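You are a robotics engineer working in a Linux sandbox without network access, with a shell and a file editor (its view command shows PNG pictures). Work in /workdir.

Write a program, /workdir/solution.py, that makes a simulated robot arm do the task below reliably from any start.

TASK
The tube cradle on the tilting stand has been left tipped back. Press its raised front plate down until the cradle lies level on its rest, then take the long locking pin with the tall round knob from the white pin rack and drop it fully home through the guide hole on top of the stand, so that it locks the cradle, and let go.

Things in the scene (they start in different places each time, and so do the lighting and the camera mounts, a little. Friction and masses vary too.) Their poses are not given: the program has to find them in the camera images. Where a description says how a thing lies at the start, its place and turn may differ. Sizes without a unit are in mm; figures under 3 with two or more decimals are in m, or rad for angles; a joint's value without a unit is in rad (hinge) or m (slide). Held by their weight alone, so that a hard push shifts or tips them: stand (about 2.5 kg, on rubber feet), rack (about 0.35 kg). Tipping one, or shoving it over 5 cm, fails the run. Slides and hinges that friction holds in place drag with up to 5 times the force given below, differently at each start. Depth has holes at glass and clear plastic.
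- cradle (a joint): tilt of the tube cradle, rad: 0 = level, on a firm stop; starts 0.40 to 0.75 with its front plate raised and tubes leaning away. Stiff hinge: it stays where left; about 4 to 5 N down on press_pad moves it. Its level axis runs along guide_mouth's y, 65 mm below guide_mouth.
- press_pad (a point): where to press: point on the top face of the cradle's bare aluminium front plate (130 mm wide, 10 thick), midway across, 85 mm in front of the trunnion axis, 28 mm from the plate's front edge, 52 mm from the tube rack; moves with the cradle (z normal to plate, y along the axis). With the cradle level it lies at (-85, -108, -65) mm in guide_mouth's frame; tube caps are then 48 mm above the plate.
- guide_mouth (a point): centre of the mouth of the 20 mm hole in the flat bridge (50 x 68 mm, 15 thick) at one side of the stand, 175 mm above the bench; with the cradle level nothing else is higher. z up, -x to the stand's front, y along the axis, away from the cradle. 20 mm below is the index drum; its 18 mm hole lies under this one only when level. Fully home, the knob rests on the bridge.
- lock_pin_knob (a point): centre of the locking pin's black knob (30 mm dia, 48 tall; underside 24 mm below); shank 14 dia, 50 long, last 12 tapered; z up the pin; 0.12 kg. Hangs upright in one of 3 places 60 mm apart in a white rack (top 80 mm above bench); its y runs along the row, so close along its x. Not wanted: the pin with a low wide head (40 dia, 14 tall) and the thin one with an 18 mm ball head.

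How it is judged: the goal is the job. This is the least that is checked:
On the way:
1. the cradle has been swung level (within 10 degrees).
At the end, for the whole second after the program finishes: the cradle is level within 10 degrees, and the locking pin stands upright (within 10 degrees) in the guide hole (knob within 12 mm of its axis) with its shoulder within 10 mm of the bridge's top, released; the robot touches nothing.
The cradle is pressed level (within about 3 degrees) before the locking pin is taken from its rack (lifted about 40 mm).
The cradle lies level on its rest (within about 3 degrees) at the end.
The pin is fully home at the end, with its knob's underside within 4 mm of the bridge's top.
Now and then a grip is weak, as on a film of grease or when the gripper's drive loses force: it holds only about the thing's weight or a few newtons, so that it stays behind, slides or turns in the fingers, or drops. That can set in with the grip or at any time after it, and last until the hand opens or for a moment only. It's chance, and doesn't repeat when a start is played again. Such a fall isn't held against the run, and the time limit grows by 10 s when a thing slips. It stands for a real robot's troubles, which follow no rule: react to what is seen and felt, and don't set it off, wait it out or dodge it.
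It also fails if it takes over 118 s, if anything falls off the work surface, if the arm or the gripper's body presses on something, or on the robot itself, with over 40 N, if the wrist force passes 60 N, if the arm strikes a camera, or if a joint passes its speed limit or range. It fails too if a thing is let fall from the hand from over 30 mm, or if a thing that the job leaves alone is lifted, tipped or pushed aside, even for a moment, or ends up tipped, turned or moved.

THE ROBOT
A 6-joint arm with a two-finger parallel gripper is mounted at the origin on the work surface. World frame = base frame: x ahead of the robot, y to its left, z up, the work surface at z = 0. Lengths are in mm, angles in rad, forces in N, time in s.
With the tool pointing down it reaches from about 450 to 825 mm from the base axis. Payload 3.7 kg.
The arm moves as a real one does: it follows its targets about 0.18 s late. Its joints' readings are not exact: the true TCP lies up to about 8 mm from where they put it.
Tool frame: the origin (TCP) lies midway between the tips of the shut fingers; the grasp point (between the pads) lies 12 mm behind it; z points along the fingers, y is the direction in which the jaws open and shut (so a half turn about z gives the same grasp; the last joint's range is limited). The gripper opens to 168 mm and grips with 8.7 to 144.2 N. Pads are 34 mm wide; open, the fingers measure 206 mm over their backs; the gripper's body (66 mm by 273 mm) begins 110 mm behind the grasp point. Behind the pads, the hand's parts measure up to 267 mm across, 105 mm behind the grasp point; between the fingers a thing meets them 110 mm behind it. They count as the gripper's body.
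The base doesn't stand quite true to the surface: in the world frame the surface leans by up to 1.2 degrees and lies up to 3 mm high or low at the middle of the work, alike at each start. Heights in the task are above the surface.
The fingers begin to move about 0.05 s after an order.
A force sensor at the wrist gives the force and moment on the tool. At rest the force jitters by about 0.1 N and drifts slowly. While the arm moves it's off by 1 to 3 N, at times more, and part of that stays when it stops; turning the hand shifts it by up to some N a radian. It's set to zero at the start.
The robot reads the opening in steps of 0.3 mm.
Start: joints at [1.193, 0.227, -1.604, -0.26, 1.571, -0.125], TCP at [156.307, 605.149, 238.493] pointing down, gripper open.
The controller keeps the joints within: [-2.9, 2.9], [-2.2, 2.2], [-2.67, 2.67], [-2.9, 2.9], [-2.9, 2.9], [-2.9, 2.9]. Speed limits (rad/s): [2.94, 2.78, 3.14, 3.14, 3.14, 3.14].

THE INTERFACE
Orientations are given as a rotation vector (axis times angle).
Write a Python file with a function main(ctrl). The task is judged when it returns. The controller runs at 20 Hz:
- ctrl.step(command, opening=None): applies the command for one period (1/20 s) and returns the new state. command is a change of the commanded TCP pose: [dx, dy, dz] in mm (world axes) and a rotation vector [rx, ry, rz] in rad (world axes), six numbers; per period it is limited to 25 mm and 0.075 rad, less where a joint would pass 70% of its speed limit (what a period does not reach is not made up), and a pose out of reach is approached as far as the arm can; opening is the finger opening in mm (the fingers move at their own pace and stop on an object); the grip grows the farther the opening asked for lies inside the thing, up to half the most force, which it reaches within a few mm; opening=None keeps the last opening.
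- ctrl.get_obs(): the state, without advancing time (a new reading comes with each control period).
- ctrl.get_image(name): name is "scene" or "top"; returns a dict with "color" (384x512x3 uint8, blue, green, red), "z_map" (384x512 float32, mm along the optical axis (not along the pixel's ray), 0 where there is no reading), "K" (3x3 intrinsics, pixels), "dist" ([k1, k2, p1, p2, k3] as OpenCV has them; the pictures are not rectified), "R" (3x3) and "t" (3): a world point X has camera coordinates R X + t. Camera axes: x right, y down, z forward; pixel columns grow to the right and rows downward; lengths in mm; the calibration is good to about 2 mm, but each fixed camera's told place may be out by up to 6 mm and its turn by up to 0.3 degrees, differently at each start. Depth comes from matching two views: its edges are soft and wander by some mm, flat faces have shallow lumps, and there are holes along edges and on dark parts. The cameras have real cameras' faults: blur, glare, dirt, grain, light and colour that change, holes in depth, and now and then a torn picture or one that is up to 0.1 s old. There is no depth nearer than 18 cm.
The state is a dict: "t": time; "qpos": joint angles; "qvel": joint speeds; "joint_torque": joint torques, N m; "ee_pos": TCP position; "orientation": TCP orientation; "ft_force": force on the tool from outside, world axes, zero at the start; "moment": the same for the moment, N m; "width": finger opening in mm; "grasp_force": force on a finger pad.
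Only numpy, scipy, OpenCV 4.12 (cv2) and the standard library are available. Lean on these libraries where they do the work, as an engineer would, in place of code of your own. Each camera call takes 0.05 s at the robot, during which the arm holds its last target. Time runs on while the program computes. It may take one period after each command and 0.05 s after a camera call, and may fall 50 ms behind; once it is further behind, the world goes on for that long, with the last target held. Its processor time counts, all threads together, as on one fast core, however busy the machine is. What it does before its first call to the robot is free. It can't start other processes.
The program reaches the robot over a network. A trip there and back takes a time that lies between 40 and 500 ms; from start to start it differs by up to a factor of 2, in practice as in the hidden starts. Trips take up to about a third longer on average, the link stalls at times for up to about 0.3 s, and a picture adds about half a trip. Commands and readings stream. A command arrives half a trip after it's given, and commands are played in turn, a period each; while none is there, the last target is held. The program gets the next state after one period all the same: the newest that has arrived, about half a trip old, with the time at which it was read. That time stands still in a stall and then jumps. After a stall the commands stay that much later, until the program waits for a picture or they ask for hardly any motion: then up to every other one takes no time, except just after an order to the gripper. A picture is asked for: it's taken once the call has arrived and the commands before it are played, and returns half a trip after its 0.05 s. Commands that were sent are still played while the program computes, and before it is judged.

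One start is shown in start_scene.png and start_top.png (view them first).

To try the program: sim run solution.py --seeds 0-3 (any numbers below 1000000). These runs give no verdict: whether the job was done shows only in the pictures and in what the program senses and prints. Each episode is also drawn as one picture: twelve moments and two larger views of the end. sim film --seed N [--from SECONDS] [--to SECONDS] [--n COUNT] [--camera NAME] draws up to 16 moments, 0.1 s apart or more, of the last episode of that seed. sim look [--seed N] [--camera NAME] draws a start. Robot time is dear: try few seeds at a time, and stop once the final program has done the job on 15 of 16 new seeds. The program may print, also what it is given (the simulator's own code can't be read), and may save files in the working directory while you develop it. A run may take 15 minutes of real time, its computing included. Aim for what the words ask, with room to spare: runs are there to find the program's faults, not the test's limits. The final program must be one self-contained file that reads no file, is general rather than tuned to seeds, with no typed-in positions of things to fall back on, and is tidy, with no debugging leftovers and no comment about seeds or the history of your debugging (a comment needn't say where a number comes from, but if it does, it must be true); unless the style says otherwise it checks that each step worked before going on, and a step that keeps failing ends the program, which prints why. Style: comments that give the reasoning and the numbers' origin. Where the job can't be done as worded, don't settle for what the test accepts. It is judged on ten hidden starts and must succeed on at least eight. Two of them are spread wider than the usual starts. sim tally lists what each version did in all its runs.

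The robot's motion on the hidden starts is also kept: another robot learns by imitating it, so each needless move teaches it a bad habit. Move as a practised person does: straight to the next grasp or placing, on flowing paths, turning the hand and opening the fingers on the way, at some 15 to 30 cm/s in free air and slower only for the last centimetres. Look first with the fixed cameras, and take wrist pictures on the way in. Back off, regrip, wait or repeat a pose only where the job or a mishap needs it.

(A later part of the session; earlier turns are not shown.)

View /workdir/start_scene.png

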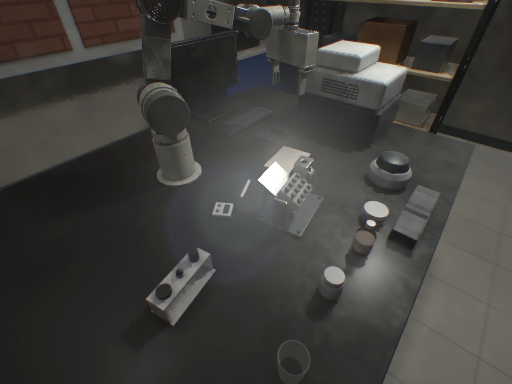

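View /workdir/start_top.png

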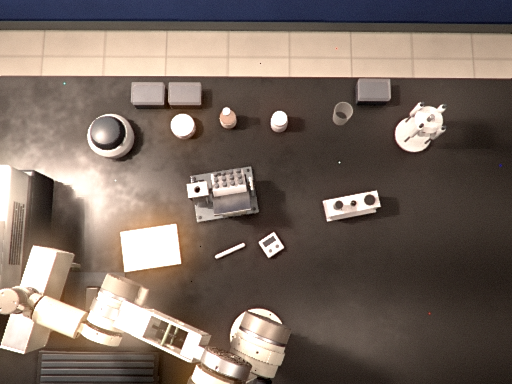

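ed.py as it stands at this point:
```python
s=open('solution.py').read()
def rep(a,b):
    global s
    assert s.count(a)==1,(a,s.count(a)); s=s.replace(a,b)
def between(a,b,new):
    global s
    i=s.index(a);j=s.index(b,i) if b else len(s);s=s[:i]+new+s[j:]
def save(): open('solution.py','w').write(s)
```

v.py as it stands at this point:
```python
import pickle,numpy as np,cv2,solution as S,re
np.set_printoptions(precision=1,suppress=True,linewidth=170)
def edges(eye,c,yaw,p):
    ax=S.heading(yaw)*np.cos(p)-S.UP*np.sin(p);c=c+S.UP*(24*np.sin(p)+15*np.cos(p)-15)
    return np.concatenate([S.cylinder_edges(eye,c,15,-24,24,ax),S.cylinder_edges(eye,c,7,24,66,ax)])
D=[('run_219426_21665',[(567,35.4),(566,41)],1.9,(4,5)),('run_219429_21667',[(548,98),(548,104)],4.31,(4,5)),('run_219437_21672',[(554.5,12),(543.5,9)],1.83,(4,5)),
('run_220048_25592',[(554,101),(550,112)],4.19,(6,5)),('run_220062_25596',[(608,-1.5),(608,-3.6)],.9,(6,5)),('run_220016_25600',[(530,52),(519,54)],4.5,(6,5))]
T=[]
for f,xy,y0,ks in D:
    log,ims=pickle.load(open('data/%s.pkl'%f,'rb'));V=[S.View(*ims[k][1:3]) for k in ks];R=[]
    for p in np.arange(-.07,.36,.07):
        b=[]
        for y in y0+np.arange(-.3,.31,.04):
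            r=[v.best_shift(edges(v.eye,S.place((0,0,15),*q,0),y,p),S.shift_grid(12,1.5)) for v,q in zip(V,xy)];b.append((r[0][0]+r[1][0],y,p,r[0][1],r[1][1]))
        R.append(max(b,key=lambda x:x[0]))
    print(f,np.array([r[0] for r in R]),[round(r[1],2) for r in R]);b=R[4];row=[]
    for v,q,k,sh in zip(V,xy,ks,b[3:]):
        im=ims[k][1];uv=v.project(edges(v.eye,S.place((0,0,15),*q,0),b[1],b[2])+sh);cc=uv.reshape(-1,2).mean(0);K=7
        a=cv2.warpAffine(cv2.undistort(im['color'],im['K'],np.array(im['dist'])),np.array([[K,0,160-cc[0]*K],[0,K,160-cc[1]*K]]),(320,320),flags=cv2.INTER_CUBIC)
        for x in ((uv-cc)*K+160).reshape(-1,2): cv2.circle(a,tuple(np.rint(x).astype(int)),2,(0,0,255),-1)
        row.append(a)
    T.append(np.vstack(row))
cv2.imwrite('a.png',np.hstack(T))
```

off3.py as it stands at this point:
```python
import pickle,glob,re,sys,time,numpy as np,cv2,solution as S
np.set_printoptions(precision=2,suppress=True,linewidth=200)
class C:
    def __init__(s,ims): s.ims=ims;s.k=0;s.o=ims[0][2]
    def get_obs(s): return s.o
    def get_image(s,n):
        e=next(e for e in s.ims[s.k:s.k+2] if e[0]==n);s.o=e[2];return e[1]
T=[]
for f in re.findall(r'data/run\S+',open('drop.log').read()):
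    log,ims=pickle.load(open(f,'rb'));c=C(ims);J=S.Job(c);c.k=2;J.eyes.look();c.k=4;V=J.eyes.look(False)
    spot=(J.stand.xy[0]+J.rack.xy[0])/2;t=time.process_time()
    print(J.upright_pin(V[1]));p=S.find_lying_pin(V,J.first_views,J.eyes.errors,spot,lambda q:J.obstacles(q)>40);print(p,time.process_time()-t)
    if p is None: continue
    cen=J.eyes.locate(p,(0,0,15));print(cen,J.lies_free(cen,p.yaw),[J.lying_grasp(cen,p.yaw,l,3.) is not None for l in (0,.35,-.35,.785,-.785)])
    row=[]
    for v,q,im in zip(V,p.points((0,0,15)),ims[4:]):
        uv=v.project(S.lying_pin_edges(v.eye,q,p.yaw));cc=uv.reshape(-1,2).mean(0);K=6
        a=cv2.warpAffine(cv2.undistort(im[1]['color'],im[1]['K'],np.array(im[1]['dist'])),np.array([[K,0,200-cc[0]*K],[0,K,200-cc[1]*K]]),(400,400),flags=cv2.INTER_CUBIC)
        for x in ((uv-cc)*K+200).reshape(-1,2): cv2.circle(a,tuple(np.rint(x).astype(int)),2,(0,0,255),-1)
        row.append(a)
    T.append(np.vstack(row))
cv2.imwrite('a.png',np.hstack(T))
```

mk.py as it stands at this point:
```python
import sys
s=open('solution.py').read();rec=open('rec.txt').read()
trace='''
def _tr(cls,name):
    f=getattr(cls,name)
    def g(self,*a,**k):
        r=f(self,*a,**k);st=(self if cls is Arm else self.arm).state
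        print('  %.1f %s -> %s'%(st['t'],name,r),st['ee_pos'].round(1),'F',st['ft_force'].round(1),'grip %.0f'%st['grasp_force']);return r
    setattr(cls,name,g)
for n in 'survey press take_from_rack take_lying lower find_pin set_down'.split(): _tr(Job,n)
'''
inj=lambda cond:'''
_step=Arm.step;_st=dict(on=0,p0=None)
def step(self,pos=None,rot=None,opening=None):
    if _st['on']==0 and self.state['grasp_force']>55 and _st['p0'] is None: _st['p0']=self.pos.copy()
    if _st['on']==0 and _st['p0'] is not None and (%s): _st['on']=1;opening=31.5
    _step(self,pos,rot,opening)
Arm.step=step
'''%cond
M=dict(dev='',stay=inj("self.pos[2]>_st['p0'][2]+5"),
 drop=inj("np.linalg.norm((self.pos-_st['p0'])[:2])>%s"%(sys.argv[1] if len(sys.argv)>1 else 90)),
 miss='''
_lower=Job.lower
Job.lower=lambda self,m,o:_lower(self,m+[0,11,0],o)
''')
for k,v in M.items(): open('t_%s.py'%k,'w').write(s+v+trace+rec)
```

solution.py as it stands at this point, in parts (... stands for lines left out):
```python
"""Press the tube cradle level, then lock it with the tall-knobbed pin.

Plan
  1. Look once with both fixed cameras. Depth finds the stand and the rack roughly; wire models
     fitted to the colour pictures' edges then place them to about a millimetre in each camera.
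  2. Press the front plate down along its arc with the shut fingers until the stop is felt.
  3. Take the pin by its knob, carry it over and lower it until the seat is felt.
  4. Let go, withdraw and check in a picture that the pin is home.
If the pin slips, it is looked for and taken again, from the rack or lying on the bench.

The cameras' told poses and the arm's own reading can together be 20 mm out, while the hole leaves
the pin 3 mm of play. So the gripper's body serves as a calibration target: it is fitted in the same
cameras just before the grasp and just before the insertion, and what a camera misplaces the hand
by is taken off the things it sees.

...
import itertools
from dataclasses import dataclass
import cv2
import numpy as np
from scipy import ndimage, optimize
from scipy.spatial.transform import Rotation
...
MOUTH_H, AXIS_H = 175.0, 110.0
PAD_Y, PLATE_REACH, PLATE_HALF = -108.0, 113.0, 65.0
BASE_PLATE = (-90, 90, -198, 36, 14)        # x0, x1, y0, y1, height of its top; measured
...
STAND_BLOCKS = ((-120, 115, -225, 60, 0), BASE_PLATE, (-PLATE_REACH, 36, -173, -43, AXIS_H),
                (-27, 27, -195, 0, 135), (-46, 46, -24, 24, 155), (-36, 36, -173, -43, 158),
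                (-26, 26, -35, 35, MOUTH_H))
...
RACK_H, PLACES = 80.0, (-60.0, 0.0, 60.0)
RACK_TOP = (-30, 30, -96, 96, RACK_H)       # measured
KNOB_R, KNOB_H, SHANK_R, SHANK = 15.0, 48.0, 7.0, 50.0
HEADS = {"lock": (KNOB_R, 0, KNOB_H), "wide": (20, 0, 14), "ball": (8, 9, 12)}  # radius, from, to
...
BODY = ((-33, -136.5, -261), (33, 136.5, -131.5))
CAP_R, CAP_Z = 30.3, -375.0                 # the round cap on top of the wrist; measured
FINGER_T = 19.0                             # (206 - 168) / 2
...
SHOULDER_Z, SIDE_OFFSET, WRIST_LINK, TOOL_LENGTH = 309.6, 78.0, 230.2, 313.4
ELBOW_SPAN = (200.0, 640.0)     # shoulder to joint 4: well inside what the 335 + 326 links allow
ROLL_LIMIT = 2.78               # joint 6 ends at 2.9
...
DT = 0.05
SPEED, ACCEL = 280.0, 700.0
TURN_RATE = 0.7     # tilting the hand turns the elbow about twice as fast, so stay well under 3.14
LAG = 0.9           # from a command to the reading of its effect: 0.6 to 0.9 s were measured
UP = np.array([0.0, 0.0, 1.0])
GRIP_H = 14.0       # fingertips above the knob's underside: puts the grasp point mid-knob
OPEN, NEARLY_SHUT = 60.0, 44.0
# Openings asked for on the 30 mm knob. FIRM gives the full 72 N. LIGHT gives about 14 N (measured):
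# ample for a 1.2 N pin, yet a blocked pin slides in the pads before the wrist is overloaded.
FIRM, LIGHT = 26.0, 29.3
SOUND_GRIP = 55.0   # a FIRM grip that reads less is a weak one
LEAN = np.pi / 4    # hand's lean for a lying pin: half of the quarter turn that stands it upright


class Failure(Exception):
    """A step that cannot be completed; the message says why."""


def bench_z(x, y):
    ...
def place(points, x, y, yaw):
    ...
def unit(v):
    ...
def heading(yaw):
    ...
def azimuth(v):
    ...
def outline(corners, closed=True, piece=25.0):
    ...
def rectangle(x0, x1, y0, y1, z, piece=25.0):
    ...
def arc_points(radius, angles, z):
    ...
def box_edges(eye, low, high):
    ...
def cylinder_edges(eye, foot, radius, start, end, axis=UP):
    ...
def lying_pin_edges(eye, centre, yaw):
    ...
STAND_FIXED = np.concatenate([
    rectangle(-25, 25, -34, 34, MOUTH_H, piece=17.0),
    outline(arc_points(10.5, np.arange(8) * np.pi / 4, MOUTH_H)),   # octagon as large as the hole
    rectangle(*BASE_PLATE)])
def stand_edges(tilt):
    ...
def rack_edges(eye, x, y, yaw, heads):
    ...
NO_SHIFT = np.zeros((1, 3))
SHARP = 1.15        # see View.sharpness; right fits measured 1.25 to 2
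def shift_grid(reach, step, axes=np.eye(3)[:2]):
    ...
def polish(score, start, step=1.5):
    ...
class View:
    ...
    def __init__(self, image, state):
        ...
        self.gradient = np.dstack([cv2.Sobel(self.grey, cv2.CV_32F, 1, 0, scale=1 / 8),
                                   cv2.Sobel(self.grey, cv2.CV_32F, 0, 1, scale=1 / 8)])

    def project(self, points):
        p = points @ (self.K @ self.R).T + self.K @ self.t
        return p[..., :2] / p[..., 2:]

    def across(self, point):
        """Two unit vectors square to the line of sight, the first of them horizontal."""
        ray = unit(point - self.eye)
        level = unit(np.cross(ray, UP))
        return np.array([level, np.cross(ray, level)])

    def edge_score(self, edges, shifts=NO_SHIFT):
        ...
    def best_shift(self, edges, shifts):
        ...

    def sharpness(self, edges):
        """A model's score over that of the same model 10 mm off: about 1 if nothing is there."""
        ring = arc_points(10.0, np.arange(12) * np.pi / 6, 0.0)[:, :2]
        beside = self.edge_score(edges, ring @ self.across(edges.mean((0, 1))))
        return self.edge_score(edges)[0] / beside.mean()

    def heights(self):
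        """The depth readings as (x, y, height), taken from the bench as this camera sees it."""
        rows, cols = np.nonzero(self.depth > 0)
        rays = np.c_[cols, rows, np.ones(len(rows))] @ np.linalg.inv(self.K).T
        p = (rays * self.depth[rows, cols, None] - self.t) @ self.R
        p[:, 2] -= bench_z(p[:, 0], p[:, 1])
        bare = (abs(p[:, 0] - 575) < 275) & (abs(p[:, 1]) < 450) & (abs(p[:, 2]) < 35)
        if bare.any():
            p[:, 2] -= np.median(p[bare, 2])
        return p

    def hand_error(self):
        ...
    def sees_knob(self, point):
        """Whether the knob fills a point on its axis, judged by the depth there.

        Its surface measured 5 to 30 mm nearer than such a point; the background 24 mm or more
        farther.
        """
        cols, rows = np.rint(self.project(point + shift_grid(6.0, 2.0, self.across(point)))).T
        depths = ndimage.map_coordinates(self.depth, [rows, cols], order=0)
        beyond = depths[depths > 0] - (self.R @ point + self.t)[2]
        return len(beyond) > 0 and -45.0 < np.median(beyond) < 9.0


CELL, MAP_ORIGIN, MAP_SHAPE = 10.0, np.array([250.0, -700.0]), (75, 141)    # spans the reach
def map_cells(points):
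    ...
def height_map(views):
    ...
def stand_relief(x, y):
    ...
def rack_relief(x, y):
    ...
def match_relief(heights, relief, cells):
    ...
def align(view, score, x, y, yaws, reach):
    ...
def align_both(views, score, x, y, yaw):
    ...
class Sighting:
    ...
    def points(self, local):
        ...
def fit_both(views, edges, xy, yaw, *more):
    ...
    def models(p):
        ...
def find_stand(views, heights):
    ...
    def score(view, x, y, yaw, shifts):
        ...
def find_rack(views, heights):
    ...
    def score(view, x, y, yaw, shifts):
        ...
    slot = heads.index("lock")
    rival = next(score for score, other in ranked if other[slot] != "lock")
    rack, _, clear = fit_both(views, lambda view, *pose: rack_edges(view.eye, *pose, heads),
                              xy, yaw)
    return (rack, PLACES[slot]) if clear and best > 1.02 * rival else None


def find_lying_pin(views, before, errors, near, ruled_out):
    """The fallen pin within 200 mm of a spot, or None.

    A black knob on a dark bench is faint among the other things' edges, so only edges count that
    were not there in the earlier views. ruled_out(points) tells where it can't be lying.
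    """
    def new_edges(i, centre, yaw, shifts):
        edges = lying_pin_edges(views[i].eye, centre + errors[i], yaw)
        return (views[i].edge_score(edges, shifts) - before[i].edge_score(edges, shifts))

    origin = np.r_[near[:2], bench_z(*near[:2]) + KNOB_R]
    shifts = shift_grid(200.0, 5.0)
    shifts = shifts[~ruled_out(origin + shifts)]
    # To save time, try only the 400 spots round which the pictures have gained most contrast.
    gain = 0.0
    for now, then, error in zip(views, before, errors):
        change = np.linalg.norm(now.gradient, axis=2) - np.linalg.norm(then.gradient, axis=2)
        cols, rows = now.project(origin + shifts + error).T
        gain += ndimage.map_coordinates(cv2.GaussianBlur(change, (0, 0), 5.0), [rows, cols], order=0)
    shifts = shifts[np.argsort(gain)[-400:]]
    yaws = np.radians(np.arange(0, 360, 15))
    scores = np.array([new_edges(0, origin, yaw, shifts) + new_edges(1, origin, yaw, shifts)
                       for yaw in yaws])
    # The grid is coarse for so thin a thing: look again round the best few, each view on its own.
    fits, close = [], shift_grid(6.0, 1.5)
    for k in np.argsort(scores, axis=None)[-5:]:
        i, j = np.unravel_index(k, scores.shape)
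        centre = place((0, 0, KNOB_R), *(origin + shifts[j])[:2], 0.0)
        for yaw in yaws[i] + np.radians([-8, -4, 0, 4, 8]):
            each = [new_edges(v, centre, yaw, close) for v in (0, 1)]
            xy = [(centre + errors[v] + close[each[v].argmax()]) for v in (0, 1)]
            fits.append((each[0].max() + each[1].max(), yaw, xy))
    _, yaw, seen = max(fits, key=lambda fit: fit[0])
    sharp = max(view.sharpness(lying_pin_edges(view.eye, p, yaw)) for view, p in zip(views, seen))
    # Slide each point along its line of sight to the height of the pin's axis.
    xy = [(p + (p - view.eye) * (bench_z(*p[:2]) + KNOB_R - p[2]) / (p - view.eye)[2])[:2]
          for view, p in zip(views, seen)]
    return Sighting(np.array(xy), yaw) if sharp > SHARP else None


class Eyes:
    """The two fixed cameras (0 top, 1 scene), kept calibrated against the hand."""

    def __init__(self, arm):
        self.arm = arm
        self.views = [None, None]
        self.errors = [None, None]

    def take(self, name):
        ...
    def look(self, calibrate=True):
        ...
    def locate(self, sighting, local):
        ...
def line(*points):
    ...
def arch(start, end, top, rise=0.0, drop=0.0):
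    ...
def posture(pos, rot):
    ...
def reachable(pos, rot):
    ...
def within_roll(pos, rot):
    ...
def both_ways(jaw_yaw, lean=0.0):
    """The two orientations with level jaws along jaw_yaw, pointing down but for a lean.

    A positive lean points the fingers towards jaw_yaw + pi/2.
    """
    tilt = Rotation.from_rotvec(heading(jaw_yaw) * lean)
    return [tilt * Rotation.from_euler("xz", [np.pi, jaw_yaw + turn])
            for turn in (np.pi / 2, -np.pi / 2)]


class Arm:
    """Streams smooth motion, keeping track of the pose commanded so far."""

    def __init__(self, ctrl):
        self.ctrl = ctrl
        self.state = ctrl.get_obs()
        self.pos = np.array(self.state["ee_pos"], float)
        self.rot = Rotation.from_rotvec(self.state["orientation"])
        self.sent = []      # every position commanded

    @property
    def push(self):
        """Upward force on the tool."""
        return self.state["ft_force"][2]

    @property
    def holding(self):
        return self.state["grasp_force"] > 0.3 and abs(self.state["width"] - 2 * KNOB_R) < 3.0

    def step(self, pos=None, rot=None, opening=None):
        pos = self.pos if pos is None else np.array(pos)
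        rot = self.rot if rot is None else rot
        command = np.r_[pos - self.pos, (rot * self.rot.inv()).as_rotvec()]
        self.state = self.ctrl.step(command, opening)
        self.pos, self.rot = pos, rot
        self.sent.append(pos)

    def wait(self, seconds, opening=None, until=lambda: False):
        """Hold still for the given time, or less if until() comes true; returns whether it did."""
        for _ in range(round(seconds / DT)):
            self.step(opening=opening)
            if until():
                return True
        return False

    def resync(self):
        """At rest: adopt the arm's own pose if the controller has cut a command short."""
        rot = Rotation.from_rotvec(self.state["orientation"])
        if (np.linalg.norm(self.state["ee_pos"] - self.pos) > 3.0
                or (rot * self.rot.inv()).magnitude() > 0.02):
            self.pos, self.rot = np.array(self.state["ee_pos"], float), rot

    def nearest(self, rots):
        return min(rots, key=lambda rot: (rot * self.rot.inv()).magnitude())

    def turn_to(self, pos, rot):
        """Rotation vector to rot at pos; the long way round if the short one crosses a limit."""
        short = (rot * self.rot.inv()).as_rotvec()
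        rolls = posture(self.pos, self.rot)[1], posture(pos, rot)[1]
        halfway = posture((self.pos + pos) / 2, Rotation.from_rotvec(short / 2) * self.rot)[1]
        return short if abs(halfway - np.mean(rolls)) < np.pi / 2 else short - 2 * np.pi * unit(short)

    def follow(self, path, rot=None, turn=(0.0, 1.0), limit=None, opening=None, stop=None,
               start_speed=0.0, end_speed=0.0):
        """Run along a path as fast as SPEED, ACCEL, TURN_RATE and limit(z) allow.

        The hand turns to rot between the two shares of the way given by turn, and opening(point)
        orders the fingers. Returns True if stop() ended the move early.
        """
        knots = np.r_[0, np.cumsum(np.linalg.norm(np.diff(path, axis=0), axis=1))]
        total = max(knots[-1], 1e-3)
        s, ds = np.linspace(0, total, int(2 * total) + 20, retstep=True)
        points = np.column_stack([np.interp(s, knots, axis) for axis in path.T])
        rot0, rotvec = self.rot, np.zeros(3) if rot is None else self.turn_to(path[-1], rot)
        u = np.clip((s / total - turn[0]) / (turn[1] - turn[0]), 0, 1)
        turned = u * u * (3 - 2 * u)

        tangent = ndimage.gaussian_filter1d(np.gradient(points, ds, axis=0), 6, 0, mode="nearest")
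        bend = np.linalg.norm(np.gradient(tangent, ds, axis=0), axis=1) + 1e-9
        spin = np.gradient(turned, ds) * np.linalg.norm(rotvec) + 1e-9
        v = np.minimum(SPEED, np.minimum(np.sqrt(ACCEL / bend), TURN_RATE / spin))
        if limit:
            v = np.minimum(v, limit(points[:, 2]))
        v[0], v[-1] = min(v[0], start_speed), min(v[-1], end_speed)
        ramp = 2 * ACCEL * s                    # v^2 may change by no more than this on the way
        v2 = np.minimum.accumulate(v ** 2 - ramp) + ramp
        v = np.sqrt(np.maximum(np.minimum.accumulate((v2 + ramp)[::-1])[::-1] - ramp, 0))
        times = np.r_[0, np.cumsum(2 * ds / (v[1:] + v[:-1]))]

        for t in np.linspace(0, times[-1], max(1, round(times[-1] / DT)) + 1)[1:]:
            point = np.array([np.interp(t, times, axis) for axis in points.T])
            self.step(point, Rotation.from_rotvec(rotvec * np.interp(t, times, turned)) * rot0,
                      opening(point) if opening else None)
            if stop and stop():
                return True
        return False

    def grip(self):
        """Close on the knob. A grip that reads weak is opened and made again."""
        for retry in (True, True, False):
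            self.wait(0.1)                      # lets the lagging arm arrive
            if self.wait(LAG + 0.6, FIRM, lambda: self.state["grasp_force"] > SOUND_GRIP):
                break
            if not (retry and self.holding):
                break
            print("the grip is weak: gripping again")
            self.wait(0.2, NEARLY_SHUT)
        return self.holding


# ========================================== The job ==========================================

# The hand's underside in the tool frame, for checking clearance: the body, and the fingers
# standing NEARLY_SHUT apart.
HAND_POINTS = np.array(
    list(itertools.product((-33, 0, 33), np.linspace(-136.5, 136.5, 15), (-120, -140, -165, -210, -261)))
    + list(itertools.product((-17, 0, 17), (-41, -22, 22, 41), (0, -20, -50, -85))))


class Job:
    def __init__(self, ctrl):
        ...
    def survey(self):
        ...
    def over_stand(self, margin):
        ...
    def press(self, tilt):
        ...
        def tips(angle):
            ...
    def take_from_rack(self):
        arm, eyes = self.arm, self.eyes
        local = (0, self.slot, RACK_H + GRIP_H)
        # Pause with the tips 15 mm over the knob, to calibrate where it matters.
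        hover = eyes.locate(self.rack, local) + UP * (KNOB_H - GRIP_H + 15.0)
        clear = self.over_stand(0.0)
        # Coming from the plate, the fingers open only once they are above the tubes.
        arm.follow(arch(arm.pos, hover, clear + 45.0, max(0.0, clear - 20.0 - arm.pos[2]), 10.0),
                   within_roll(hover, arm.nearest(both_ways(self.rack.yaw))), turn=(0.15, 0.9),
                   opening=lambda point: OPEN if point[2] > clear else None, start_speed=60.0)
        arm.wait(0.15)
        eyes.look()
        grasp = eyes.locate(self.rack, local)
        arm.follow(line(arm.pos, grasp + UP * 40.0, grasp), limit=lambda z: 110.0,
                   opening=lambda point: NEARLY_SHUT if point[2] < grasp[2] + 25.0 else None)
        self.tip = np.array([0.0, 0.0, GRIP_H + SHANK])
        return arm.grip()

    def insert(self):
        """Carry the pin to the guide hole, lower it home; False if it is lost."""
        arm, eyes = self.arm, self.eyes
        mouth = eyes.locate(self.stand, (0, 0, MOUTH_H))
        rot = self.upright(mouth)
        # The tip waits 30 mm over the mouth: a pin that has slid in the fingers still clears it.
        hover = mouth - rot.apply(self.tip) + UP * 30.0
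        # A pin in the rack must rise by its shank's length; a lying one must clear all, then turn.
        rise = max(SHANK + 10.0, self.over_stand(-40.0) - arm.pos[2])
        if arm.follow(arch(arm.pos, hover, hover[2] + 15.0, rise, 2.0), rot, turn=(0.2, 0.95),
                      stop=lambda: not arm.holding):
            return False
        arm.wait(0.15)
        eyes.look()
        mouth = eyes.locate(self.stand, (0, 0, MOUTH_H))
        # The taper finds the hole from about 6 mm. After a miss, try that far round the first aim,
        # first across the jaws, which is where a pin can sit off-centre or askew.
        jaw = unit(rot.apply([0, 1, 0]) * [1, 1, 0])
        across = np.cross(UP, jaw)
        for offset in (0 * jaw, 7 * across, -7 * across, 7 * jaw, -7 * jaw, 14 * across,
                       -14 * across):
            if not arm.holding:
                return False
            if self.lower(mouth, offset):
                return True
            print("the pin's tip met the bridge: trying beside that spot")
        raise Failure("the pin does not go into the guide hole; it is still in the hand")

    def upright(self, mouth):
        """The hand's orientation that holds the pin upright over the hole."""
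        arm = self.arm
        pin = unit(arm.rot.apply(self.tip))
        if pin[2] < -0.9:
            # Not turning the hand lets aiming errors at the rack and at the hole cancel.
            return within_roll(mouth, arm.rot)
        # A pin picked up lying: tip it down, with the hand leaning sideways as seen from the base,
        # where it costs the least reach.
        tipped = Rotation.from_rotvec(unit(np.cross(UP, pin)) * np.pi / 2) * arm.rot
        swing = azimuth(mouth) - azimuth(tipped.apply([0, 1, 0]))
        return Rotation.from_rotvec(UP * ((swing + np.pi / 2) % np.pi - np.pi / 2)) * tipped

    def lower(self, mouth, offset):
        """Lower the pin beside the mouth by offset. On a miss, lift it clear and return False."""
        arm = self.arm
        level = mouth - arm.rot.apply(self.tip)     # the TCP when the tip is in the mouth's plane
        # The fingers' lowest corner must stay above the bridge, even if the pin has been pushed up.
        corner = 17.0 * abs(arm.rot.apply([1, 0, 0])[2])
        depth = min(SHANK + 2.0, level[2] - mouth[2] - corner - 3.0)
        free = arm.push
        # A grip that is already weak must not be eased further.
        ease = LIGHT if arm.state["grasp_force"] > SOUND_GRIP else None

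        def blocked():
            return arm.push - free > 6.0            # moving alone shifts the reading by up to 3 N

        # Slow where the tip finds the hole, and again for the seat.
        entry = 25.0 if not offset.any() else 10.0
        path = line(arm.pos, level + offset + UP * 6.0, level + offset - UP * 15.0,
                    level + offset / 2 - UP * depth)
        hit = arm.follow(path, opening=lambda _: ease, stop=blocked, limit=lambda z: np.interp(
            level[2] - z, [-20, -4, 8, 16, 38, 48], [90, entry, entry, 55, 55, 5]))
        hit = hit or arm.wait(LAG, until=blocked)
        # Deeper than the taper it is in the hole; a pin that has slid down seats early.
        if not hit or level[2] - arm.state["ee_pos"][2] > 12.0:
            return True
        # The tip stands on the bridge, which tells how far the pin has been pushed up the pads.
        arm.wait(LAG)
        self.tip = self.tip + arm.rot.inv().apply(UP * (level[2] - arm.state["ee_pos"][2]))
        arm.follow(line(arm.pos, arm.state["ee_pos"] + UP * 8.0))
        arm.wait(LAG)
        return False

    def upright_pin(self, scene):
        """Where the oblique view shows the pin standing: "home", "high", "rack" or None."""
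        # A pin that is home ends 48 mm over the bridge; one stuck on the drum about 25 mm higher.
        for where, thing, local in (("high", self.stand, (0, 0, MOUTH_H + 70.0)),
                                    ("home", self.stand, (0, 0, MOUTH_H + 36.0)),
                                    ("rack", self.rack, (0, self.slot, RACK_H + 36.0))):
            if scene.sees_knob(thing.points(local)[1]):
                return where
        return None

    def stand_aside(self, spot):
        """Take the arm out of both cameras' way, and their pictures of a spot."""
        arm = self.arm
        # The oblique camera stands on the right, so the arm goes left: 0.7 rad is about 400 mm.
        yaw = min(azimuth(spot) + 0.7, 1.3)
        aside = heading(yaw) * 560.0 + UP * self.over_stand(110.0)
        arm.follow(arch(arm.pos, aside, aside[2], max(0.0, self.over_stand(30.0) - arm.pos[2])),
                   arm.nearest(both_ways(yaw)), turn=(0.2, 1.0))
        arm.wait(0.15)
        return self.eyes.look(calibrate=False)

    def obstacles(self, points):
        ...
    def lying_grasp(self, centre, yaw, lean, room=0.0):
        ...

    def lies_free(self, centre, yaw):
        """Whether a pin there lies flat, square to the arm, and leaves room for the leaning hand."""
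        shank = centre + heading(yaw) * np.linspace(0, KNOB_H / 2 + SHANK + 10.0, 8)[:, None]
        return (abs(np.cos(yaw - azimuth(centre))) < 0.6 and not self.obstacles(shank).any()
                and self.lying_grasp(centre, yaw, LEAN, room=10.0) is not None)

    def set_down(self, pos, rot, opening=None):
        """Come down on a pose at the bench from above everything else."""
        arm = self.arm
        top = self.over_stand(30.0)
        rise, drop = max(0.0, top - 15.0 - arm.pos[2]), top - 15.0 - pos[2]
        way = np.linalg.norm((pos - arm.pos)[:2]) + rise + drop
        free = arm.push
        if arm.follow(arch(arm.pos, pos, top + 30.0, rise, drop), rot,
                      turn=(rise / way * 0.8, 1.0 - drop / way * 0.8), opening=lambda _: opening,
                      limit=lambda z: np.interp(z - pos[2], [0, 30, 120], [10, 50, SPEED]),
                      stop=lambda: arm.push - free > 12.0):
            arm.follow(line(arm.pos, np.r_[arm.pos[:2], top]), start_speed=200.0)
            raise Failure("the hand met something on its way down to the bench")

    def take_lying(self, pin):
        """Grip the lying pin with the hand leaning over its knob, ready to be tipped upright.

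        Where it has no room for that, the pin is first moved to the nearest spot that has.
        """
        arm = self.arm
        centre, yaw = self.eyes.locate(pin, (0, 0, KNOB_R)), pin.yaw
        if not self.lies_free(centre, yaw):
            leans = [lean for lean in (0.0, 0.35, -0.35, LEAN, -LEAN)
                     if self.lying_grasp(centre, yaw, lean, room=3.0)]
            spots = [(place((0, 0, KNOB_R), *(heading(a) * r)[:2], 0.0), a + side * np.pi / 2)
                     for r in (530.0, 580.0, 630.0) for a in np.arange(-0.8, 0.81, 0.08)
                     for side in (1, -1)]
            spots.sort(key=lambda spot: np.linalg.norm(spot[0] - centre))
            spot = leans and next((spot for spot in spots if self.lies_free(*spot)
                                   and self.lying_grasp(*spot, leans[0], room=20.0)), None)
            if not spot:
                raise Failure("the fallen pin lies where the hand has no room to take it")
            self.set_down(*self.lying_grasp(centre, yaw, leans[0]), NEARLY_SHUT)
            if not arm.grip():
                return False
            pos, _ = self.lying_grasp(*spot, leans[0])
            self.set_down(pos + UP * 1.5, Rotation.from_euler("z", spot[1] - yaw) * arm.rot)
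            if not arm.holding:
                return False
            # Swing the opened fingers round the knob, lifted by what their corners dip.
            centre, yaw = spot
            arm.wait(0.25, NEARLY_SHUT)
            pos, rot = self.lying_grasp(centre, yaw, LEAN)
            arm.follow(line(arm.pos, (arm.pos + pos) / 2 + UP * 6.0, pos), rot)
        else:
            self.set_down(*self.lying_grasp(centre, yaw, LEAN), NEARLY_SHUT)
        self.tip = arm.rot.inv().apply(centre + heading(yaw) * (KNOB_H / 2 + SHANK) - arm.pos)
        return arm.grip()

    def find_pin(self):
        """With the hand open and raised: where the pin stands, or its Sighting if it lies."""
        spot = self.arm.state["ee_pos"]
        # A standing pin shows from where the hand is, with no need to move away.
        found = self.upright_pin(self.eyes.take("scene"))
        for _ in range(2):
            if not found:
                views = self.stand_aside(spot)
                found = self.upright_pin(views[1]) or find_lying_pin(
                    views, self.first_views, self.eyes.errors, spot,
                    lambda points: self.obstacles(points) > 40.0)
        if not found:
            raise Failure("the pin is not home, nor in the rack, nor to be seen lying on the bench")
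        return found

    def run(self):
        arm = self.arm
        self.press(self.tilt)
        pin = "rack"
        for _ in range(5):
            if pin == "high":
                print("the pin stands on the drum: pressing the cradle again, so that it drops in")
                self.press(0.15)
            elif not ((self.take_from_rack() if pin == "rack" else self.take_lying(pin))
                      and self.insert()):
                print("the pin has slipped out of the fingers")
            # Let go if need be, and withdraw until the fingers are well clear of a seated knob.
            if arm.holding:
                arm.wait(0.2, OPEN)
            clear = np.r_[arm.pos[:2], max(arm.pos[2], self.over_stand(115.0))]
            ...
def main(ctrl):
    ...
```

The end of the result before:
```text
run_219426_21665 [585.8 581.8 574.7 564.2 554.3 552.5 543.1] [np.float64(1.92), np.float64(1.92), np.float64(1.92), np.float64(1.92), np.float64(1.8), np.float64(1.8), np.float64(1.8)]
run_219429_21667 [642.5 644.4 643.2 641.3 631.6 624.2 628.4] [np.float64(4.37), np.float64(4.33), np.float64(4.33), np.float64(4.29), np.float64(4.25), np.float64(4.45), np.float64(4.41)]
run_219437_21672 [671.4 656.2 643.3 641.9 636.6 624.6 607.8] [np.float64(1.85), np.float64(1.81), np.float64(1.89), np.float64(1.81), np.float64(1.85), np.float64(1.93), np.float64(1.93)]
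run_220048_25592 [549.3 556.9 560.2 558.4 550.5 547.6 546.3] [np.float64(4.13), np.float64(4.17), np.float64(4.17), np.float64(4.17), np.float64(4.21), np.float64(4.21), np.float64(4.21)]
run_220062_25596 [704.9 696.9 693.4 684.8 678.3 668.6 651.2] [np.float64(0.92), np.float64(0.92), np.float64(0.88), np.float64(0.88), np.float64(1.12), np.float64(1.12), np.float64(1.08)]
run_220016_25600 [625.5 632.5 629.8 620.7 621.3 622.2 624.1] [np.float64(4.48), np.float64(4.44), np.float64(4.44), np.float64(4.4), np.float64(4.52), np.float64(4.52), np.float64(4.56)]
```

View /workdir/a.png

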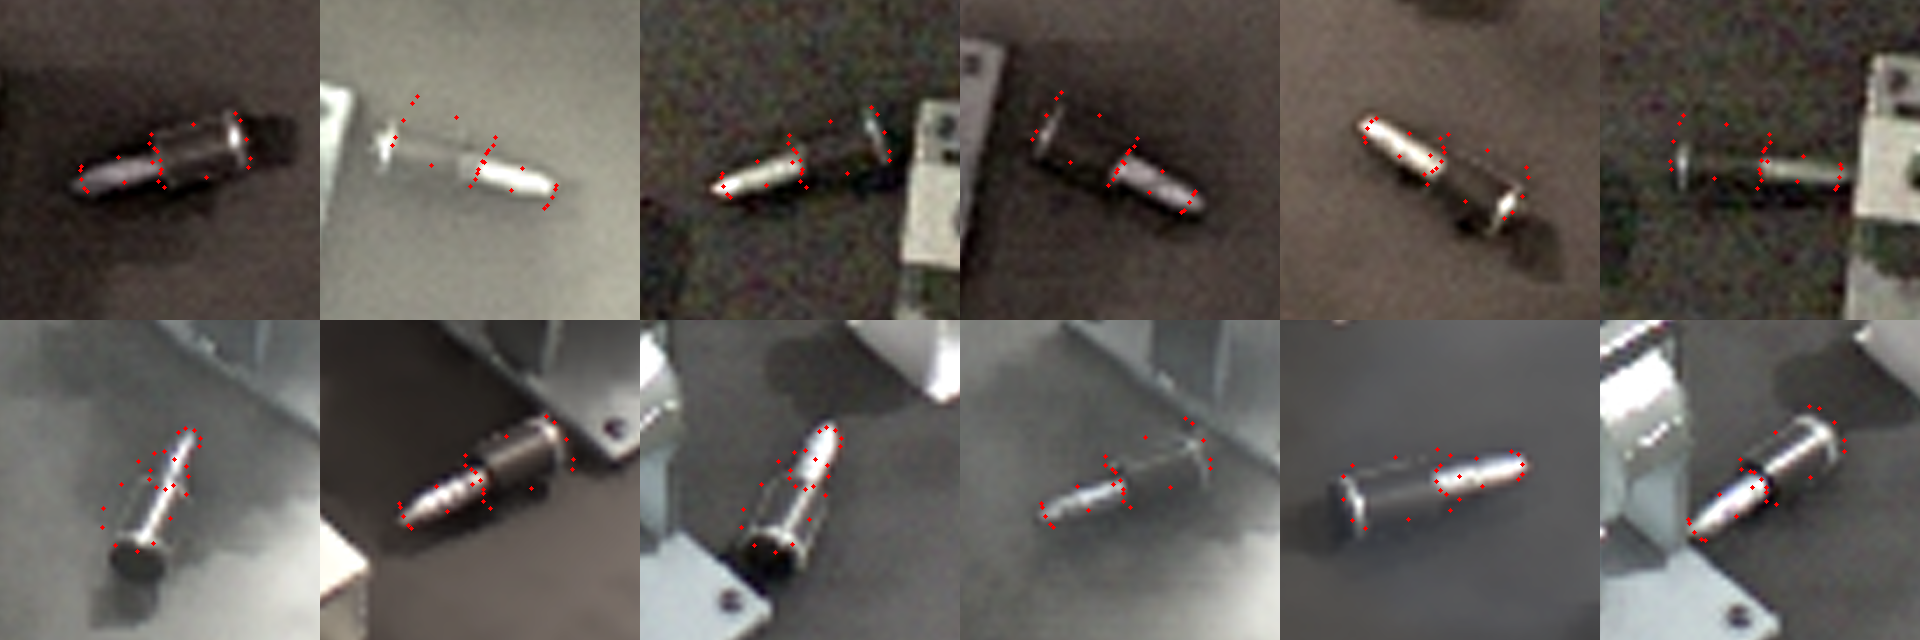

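```bash
cd /workdir; cat > v2.py <<'E'
import pickle,numpy as np,cv2,solution as S,re
from scipy import ndimage
np.set_printoptions(precision=1,suppress=True,linewidth=170)
exec(open('v.py').read().split('T=[]')[0])
def ridge(v,c,yaw,p,sh):
    ax=S.heading(yaw)*np.cos(p)-S.UP*np.sin(p);n=S.unit(np.cross(ax,c-v.eye))
    def g(s,o):
        P=c+sh[:,None]+ax*s[:,None]+n*o;uv=v.project(P);return ndimage.map_coordinates(v.grey,[uv[...,1],uv[...,0]],order=1).mean(1)
    s=np.linspace(27,68,14);k=np.linspace(-15,20,10)
    return g(s,0)-(g(s,9)+g(s,-9))/2+.5*(g(k,0)-(g(k,9)+g(k,-9))/2)
for f,xy,y0,ks in D:
    log,ims=pickle.load(open('data/%s.pkl'%f,'rb'));V=[S.View(*ims[k][1:3]) for k in ks];R=[]
    for p in np.arange(-.07,.36,.07):
        R.append(max((sum(ridge(v,S.place((0,0,15),*q,0),y,p,S.shift_grid(12,1.)).max() for v,q in zip(V,xy)),y) for y in y0+np.arange(-.3,.31,.03)))
    print(f,np.array([r[0] for r in R]),[float(round(r[1],2)) for r in R])
E
python3 v2.py
```

```text
run_219426_21665 [214.8 220.6 222.6 222.9 218.8 212.1 209.7] [1.87, 1.87, 1.9, 1.9, 1.9, 1.9, 1.9]
run_219429_21667 [236.6 240.6 241.7 239.  231.2 220.4 210. ] [4.49, 4.46, 4.46, 4.43, 4.4, 4.37, 4.31]
run_219437_21672 [282.7 286.9 287.3 281.9 273.4 261.7 247.6] [1.92, 1.92, 1.92, 1.92, 1.95, 1.95, 1.98]
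run_220048_25592 [162.7 163.2 162.5 160.3 156.1 149.7 142.4] [4.28, 4.31, 4.28, 4.28, 4.25, 4.25, 4.25]
run_220062_25596 [267.1 271.8 270.5 261.5 252.3 243.7 236.6] [0.99, 1.02, 1.02, 1.05, 1.05, 1.02, 1.02]
run_220016_25600 [261.7 266.1 264.8 259.6 248.3 236.7 224.5] [4.68, 4.65, 4.62, 4.59, 4.56, 4.5, 4.44]
```

```bash
cd /workdir; python3 - <<'E'
from ed import *
rep('''  3. Take the pin by its knob, carry it over and lower it until the seat is felt.
  4. Let go, withdraw and check in a picture that the pin is home.
''','''  3. Take the pin by its knob, carry it over, feel its tip into the hole and lower it into the drum.
  4. Let it drop the last 18 mm, withdraw and check in a picture that it is home.
''')
between('# Openings asked for','SOUND_GRIP =','''# Openings asked for on the 30 mm knob. FIRM gives the full 72 N. LIGHT gives about 12 N (measured):
# ample for a 1.2 N pin, and it lets the pin give way a little when the hole guides it.
FIRM, LIGHT = 26.0, 29.4
''')
rep('''LEAN = np.pi''','''# The tip's depth in the hole at release: 12 mm into the drum, so it can only drop home. Driving
# the knob onto the bridge instead would overload the wrist if the pin had slid in the fingers.
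RELEASE_DEPTH = 32.0
LEAN = np.pi''')
rep('''    def heights(self):''','''    def shine(self, centre, yaw, shifts):
        """How much a lying pin's middle line outshines its flanks, for each shift of the pin."""
        axis = heading(yaw)
        flank = 9.0 * unit(np.cross(axis, centre - self.eye))
        # 14 points on the steel shank, and 5 on the duller knob.
        middle = centre + axis * np.r_[np.linspace(27, 68, 14), np.linspace(-15, 20, 5)][:, None]
        left, mid, right = (self.read(self.grey, shifts[:, None] + middle + side * flank).mean(1)
                            for side in (-1, 0, 1))
        return mid - (left + right) / 2

    def heights(self):''')
rep('''    def across(self, point):''','''    def read(self, picture, points, order=1):
        pixels = self.project(points)
        return ndimage.map_coordinates(picture, [pixels[..., 1], pixels[..., 0]], order=order)

    def across(self, point):''')
rep('''        cols, rows = np.rint(self.project(point + shift_grid(6.0, 2.0, self.across(point)))).T
        depths = ndimage.map_coordinates(self.depth, [rows, cols], order=0)
''','''        depths = self.read(self.depth, point + shift_grid(6.0, 2.0, self.across(point)), order=0)
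''')
between('def find_lying_pin','class Eyes','''def find_lying_pin(views, before, errors, near, ruled_out):
    """The fallen pin (origin: its knob's centre; yaw: towards its tip) near a spot, or None.

    A black knob on a dark bench is faint among the other things' edges, so only edges count that
    were not there in the views from before. ruled_out(points) tells where it can't be lying.
    """
    origin = place((0, 0, KNOB_R), *near[:2], 0.0)
    shifts = shift_grid(280.0, 5.0)
    shifts = shifts[~ruled_out(origin + shifts)]
    cameras = list(zip(views, before, errors))
    # To save time, try only the 600 spots round which the pictures have gained most contrast.
    gain = 0.0
    for now, then, error in cameras:
        change = np.linalg.norm(now.gradient, axis=2) - np.linalg.norm(then.gradient, axis=2)
        gain += now.read(cv2.GaussianBlur(change, (0, 0), 5.0), origin + shifts + error)
    shifts = shifts[np.argsort(gain)[-600:]]
    yaws = np.radians(np.arange(0, 360, 15))
    scores = np.zeros((len(yaws), len(shifts)))
    for (i, yaw), (now, then, error) in itertools.product(enumerate(yaws), cameras):
        edges = lying_pin_edges(now.eye, origin + error, yaw)
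        scores[i] += now.edge_score(edges, shifts) - then.edge_score(edges, shifts)
    i, j = np.unravel_index(scores.argmax(), scores.shape)
    centre = place((0, 0, KNOB_R), *(origin + shifts[j])[:2], 0.0)

    # Highlights bias the outline of a shiny cylinder by several mm, but the gleam along it runs
    # true to its axis: that gives the direction and the sideways place.
    fits = []
    for yaw in yaws[i] + np.radians(np.arange(-18, 19, 2)):
        sideways = heading(yaw + np.pi / 2) * np.arange(-12.0, 12.5)[:, None]
        shines = [now.shine(centre + error, yaw, sideways) for now, _, error in cameras]
        fits.append((sum(s.max() for s in shines), yaw, [sideways[s.argmax()] for s in shines]))
    shine, yaw, nudges = max(fits, key=lambda fit: fit[0])
    seen = [centre + error + nudge for error, nudge in zip(errors, nudges)]
    shine_before = sum(then.shine(p, yaw, NO_SHIFT)[0] for then, p in zip(before, seen))
    if shine - shine_before < 40.0:             # grey levels; fallen pins measured 100 and more
        return None
    # Slide each point along its line of sight to the height of the pin's axis.
    xy = [(p + (p - view.eye) * (centre[2] - p[2]) / (p - view.eye)[2])[:2]
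          for view, p in zip(views, seen)]
    return Sighting(np.array(xy), yaw)


''')
rep("# standing NEARLY_SHUT apart.","# standing OPEN.")
rep("(-41, -22, 22, 41)","(-49, -30, 30, 49)")
between('    def insert(self):','    def upright_pin','''    def insert(self):
        """Carry the pin to the guide hole and lower it to RELEASE_DEPTH; False if it is lost."""
        arm, eyes = self.arm, self.eyes
        mouth = eyes.locate(self.stand, (0, 0, MOUTH_H))
        rot = self.upright(mouth)
        # The tip waits 30 mm over the mouth: a pin that has slid in the fingers still clears it.
        hover = mouth - rot.apply(self.tip) + UP * 30.0
        # A pin in the rack must rise by its shank's length; a lying one must clear all, then turn.
        rise = max(SHANK + 10.0, self.over_stand(-40.0) - arm.pos[2])
        grips = []

        def lost():
            grips.append(arm.state["grasp_force"])
            return not arm.holding

        if arm.follow(arch(arm.pos, hover, hover[2] + 15.0, rise, 2.0), rot, turn=(0.2, 0.95),
                      stop=lost) or arm.wait(0.15, until=lost):
            return False
        eyes.look()
        mouth = eyes.locate(self.stand, (0, 0, MOUTH_H))
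        # After a weak grip the tip may hang lower than it should, so feel for it from higher up.
        margin = 2.0 if min(grips) > SOUND_GRIP else 25.0
        # The taper finds the hole from about 6 mm. After a miss, try that far round the first aim,
        # first across the jaws, which is where a pin can sit off-centre or askew.
        jaw = unit(rot.apply([0, 1, 0]) * [1, 1, 0])
        across = np.cross(UP, jaw)
        for offset in (0 * jaw, 7 * across, -7 * across, 7 * jaw, -7 * jaw, 14 * across,
                       -14 * across):
            if arm.holding and self.feel_into(mouth + offset, margin):
                release = mouth + offset - rot.apply(self.tip) - UP * RELEASE_DEPTH
                # Keep the fingers off the bridge, even if a miss has pushed the pin up the pads.
                release[2] = max(release[2], mouth[2] + 15.0)
                arm.follow(line(arm.pos, release), limit=lambda z: 60.0, start_speed=10.0)
                arm.wait(0.15)
                return True
            if not arm.holding:
                return False
            print("the pin's tip met the bridge: trying beside that spot")
            margin = 2.0
        raise Failure("the pin does not go into the guide hole; it is still in the hand")

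    def upright(self, mouth):
        """The hand's orientation that holds the pin upright over the hole."""
        arm = self.arm
        pin = unit(arm.rot.apply(self.tip))
        if pin[2] < -0.9:
            # Not turning the hand lets aiming errors at the rack and at the hole cancel.
            return within_roll(mouth, arm.rot)
        # A pin picked up lying: tip it down, with the hand leaning sideways as seen from the base,
        # where it costs the least reach.
        tipped = Rotation.align_vectors(-UP, pin)[0] * arm.rot
        swing = azimuth(mouth) - azimuth(tipped.apply([0, 1, 0]))
        return Rotation.from_rotvec(UP * ((swing + np.pi / 2) % np.pi - np.pi / 2)) * tipped

    def feel_into(self, aim, margin):
        """Feel the tip past a point of the bridge's top, slowly from margin above it.

        Returns False if it is blocked there, with the tip lifted clear again.
        """
        arm = self.arm
        level = aim - arm.rot.apply(self.tip)       # the TCP when the tip is at that point
        free = arm.push
        # A grip that is already weak must not be eased further.
        ease = LIGHT if arm.state["grasp_force"] > SOUND_GRIP else None

        def blocked():
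            return arm.push - free > 5.0            # moving alone shifts the reading by up to 3 N

        def inside():
            return arm.state["ee_pos"][2] < level[2] - 3.0

        # A blocked pin wedges between the pads and the force grows by about 5 N/mm (measured):
        # 8 mm/s keeps it under 40 N for the LAG that passes before it is felt.
        path = line(arm.pos, level + UP * (margin + 3.0), level - UP * 16.0)
        arm.follow(path, opening=lambda _: ease, stop=lambda: blocked() or inside(),
                   limit=lambda z: np.clip(8.0 + 8.0 * (z - level[2] - margin), 8.0, 90.0))
        if inside():
            return True
        # The tip stands on the bridge, which tells how far down the pin really hangs.
        touch = np.r_[arm.pos[:2], arm.state["ee_pos"][2]]
        self.tip = self.tip + arm.rot.inv().apply(UP * min(0.0, level[2] - touch[2]))
        arm.step(touch)                             # unload at once
        arm.follow(line(touch, touch + UP * 8.0), start_speed=60.0)
        arm.wait(LAG)                               # until the readings show it free
        return False

''')
between('        # The oblique camera stands on the right','        aside =','''        # The oblique camera stands on the right, so the arm goes left, at most as far as it began.
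        yaw = min(azimuth(spot) + 1.1, 1.35)
''')
rep("leans[0]), NEARLY_SHUT)","leans[0]))")
rep("LEAN), NEARLY_SHUT)","LEAN))")
rep("arm.wait(0.25, NEARLY_SHUT)","arm.wait(0.3, OPEN)")
rep("def set_down(self, pos, rot, opening=None):","def set_down(self, pos, rot):")
rep(" * 0.8), opening=lambda _: opening,"," * 0.8),")
rep('''        self.tip = arm.rot.inv().apply(centre + heading(yaw) * (KNOB_H / 2 + SHANK) - arm.pos)
''','''        # The pin is nearly balanced on its knob, and gripping may tip the shank down to the bench,
        # 10 mm lower at the tip. Halfway between, the taper can find the hole either way.
        tip = centre + heading(yaw) * (KNOB_H / 2 + SHANK) - UP * 5.0
        self.tip = arm.rot.inv().apply(tip - arm.pos)
''')
between('        for _ in range(2):\n            if not found','    def run','''        if found:
            return found
        self.stand_aside(spot)
        last = None
        for _ in range(8):      # a fallen pin rolls for a while: wait until two sightings agree
            views = self.eyes.look(calibrate=False)
            found = self.upright_pin(views[1])
            if found:
                return found
            found = find_lying_pin(views, self.first_views, self.eyes.errors, spot,
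                                   lambda points: self.obstacles(points) > 40.0)
            if found and last and np.linalg.norm(found.xy[0] - last.xy[0]) < 6.0:
                return found
            last = found
        raise Failure("the pin is not home, nor in the rack, nor to be seen at rest on the bench")

''')
rep('''        arm.wait(0.15)
        return self.eyes.look(calibrate=False)
''','''        arm.wait(0.15)
''')
rep('''"""Take the arm out of both cameras' way, and their pictures of a spot."""''','''"""Take the arm out of both cameras' sight of a spot."""''')
rep('''        return short if abs(halfway - np.mean(rolls)) < np.pi / 2 else short - 2 * np.pi * unit(short)
''','''        if abs(halfway - np.mean(rolls)) < np.pi / 2:
            return short
        return short - 2 * np.pi * unit(short)
''')
save()
E
sed -i "s/take_lying lower/take_lying feel_into/; s/_lower=Job.lower/_lower=Job.feel_into/; s/Job.lower=lambda/Job.feel_into=lambda/" mk.py
python3 - <<'E'
s=open('off3.py').read()
s=s.replace("open('drop.log').read()):","open('drop.log').read()+open('drop2.log').read()):")
s=s.replace("c.k=4;V","ims=ims[:4]+ims[5:7][::-1] if ims[0][0]=='scene' else ims;c.ims=ims;c.k=4;V")
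s=s.replace("+J.rack.xy[0])/2","+J.rack.xy[0])/2")
open('off3.py','w').write(s)
t=open('solution.py').read().replace("    if shine - shine_before <","    print('shine',shine,shine_before)\n    if shine - shine_before <");open('sdbg.py','w').write(t)
E
sed -i 's/solution as S/sdbg as S/; s/200/120/g; s/(400,400)/(240,240)/; s/K=6/K=5/' off3.py; OMP_NUM_THREADS=1 python3 off3.py
```

View /workdir/a.png

```text
None
shine 144.82349 -1.4830284
Sighting(xy=array([[564.84,  36.4 ],
       [563.36,  46.83]]), yaw=np.float64(1.8849555921538756)) 0.6407839740000001
[563.38  35.4   11.64] False [True, True, True, False, False]
None
shine 169.38303 -4.250206
Sighting(xy=array([[541.81, 108.11],
       [539.91, 108.63]]), yaw=np.float64(4.485496177625427)) 0.6640475010000002
[545.43 105.16  11.88] False [True, False, True, False, True]
None
shine 155.39436 15.412773
Sighting(xy=array([[ 573.9 , -124.37],
       [ 570.59, -131.51]]), yaw=np.float64(4.71238898038469)) 0.6534219059999993
[ 569.74 -131.33   11.7 ] False [False, True, False, True, False]
None
shine 199.10309 -1.0266533
Sighting(xy=array([[557.38,  14.83],
       [546.77,  14.44]]), yaw=np.float64(1.9024088846738194)) 0.6911936179999998
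[550.34   7.83  11.9 ] False [False, False, True, False, True]
None
shine 117.60539 -0.67652893
Sighting(xy=array([[548.55, 101.11],
       [544.8 , 112.39]]), yaw=np.float64(4.29350995990605)) 0.6175010519999997
[546.34  99.74  11.87] False [True, False, True, False, True]
None
shine 69.30813 -6.0727577
Sighting(xy=array([[320.57, 167.69],
       [312.94, 171.82]]), yaw=np.float64(4.415683007545654)) 0.6224632779999997
[323.47 165.76  15.64] False [False, False, False, False, False]
None
shine 194.69426 -0.070747375
Sighting(xy=array([[612.89,  -1.01],
       [609.  ,  -6.91]]), yaw=np.float64(0.9948376736367679)) 0.6603965489999997
[608.98  -8.22  10.9 ] False [True, True, True, False, False]
None
shine 179.50424 -4.6580887
Sighting(xy=array([[523.06,  53.33],
       [508.66,  53.57]]), yaw=np.float64(4.642575810304916)) 0.6517273579999987
[515.78  46.13  12.45] False [True, True, False, True, False]
```

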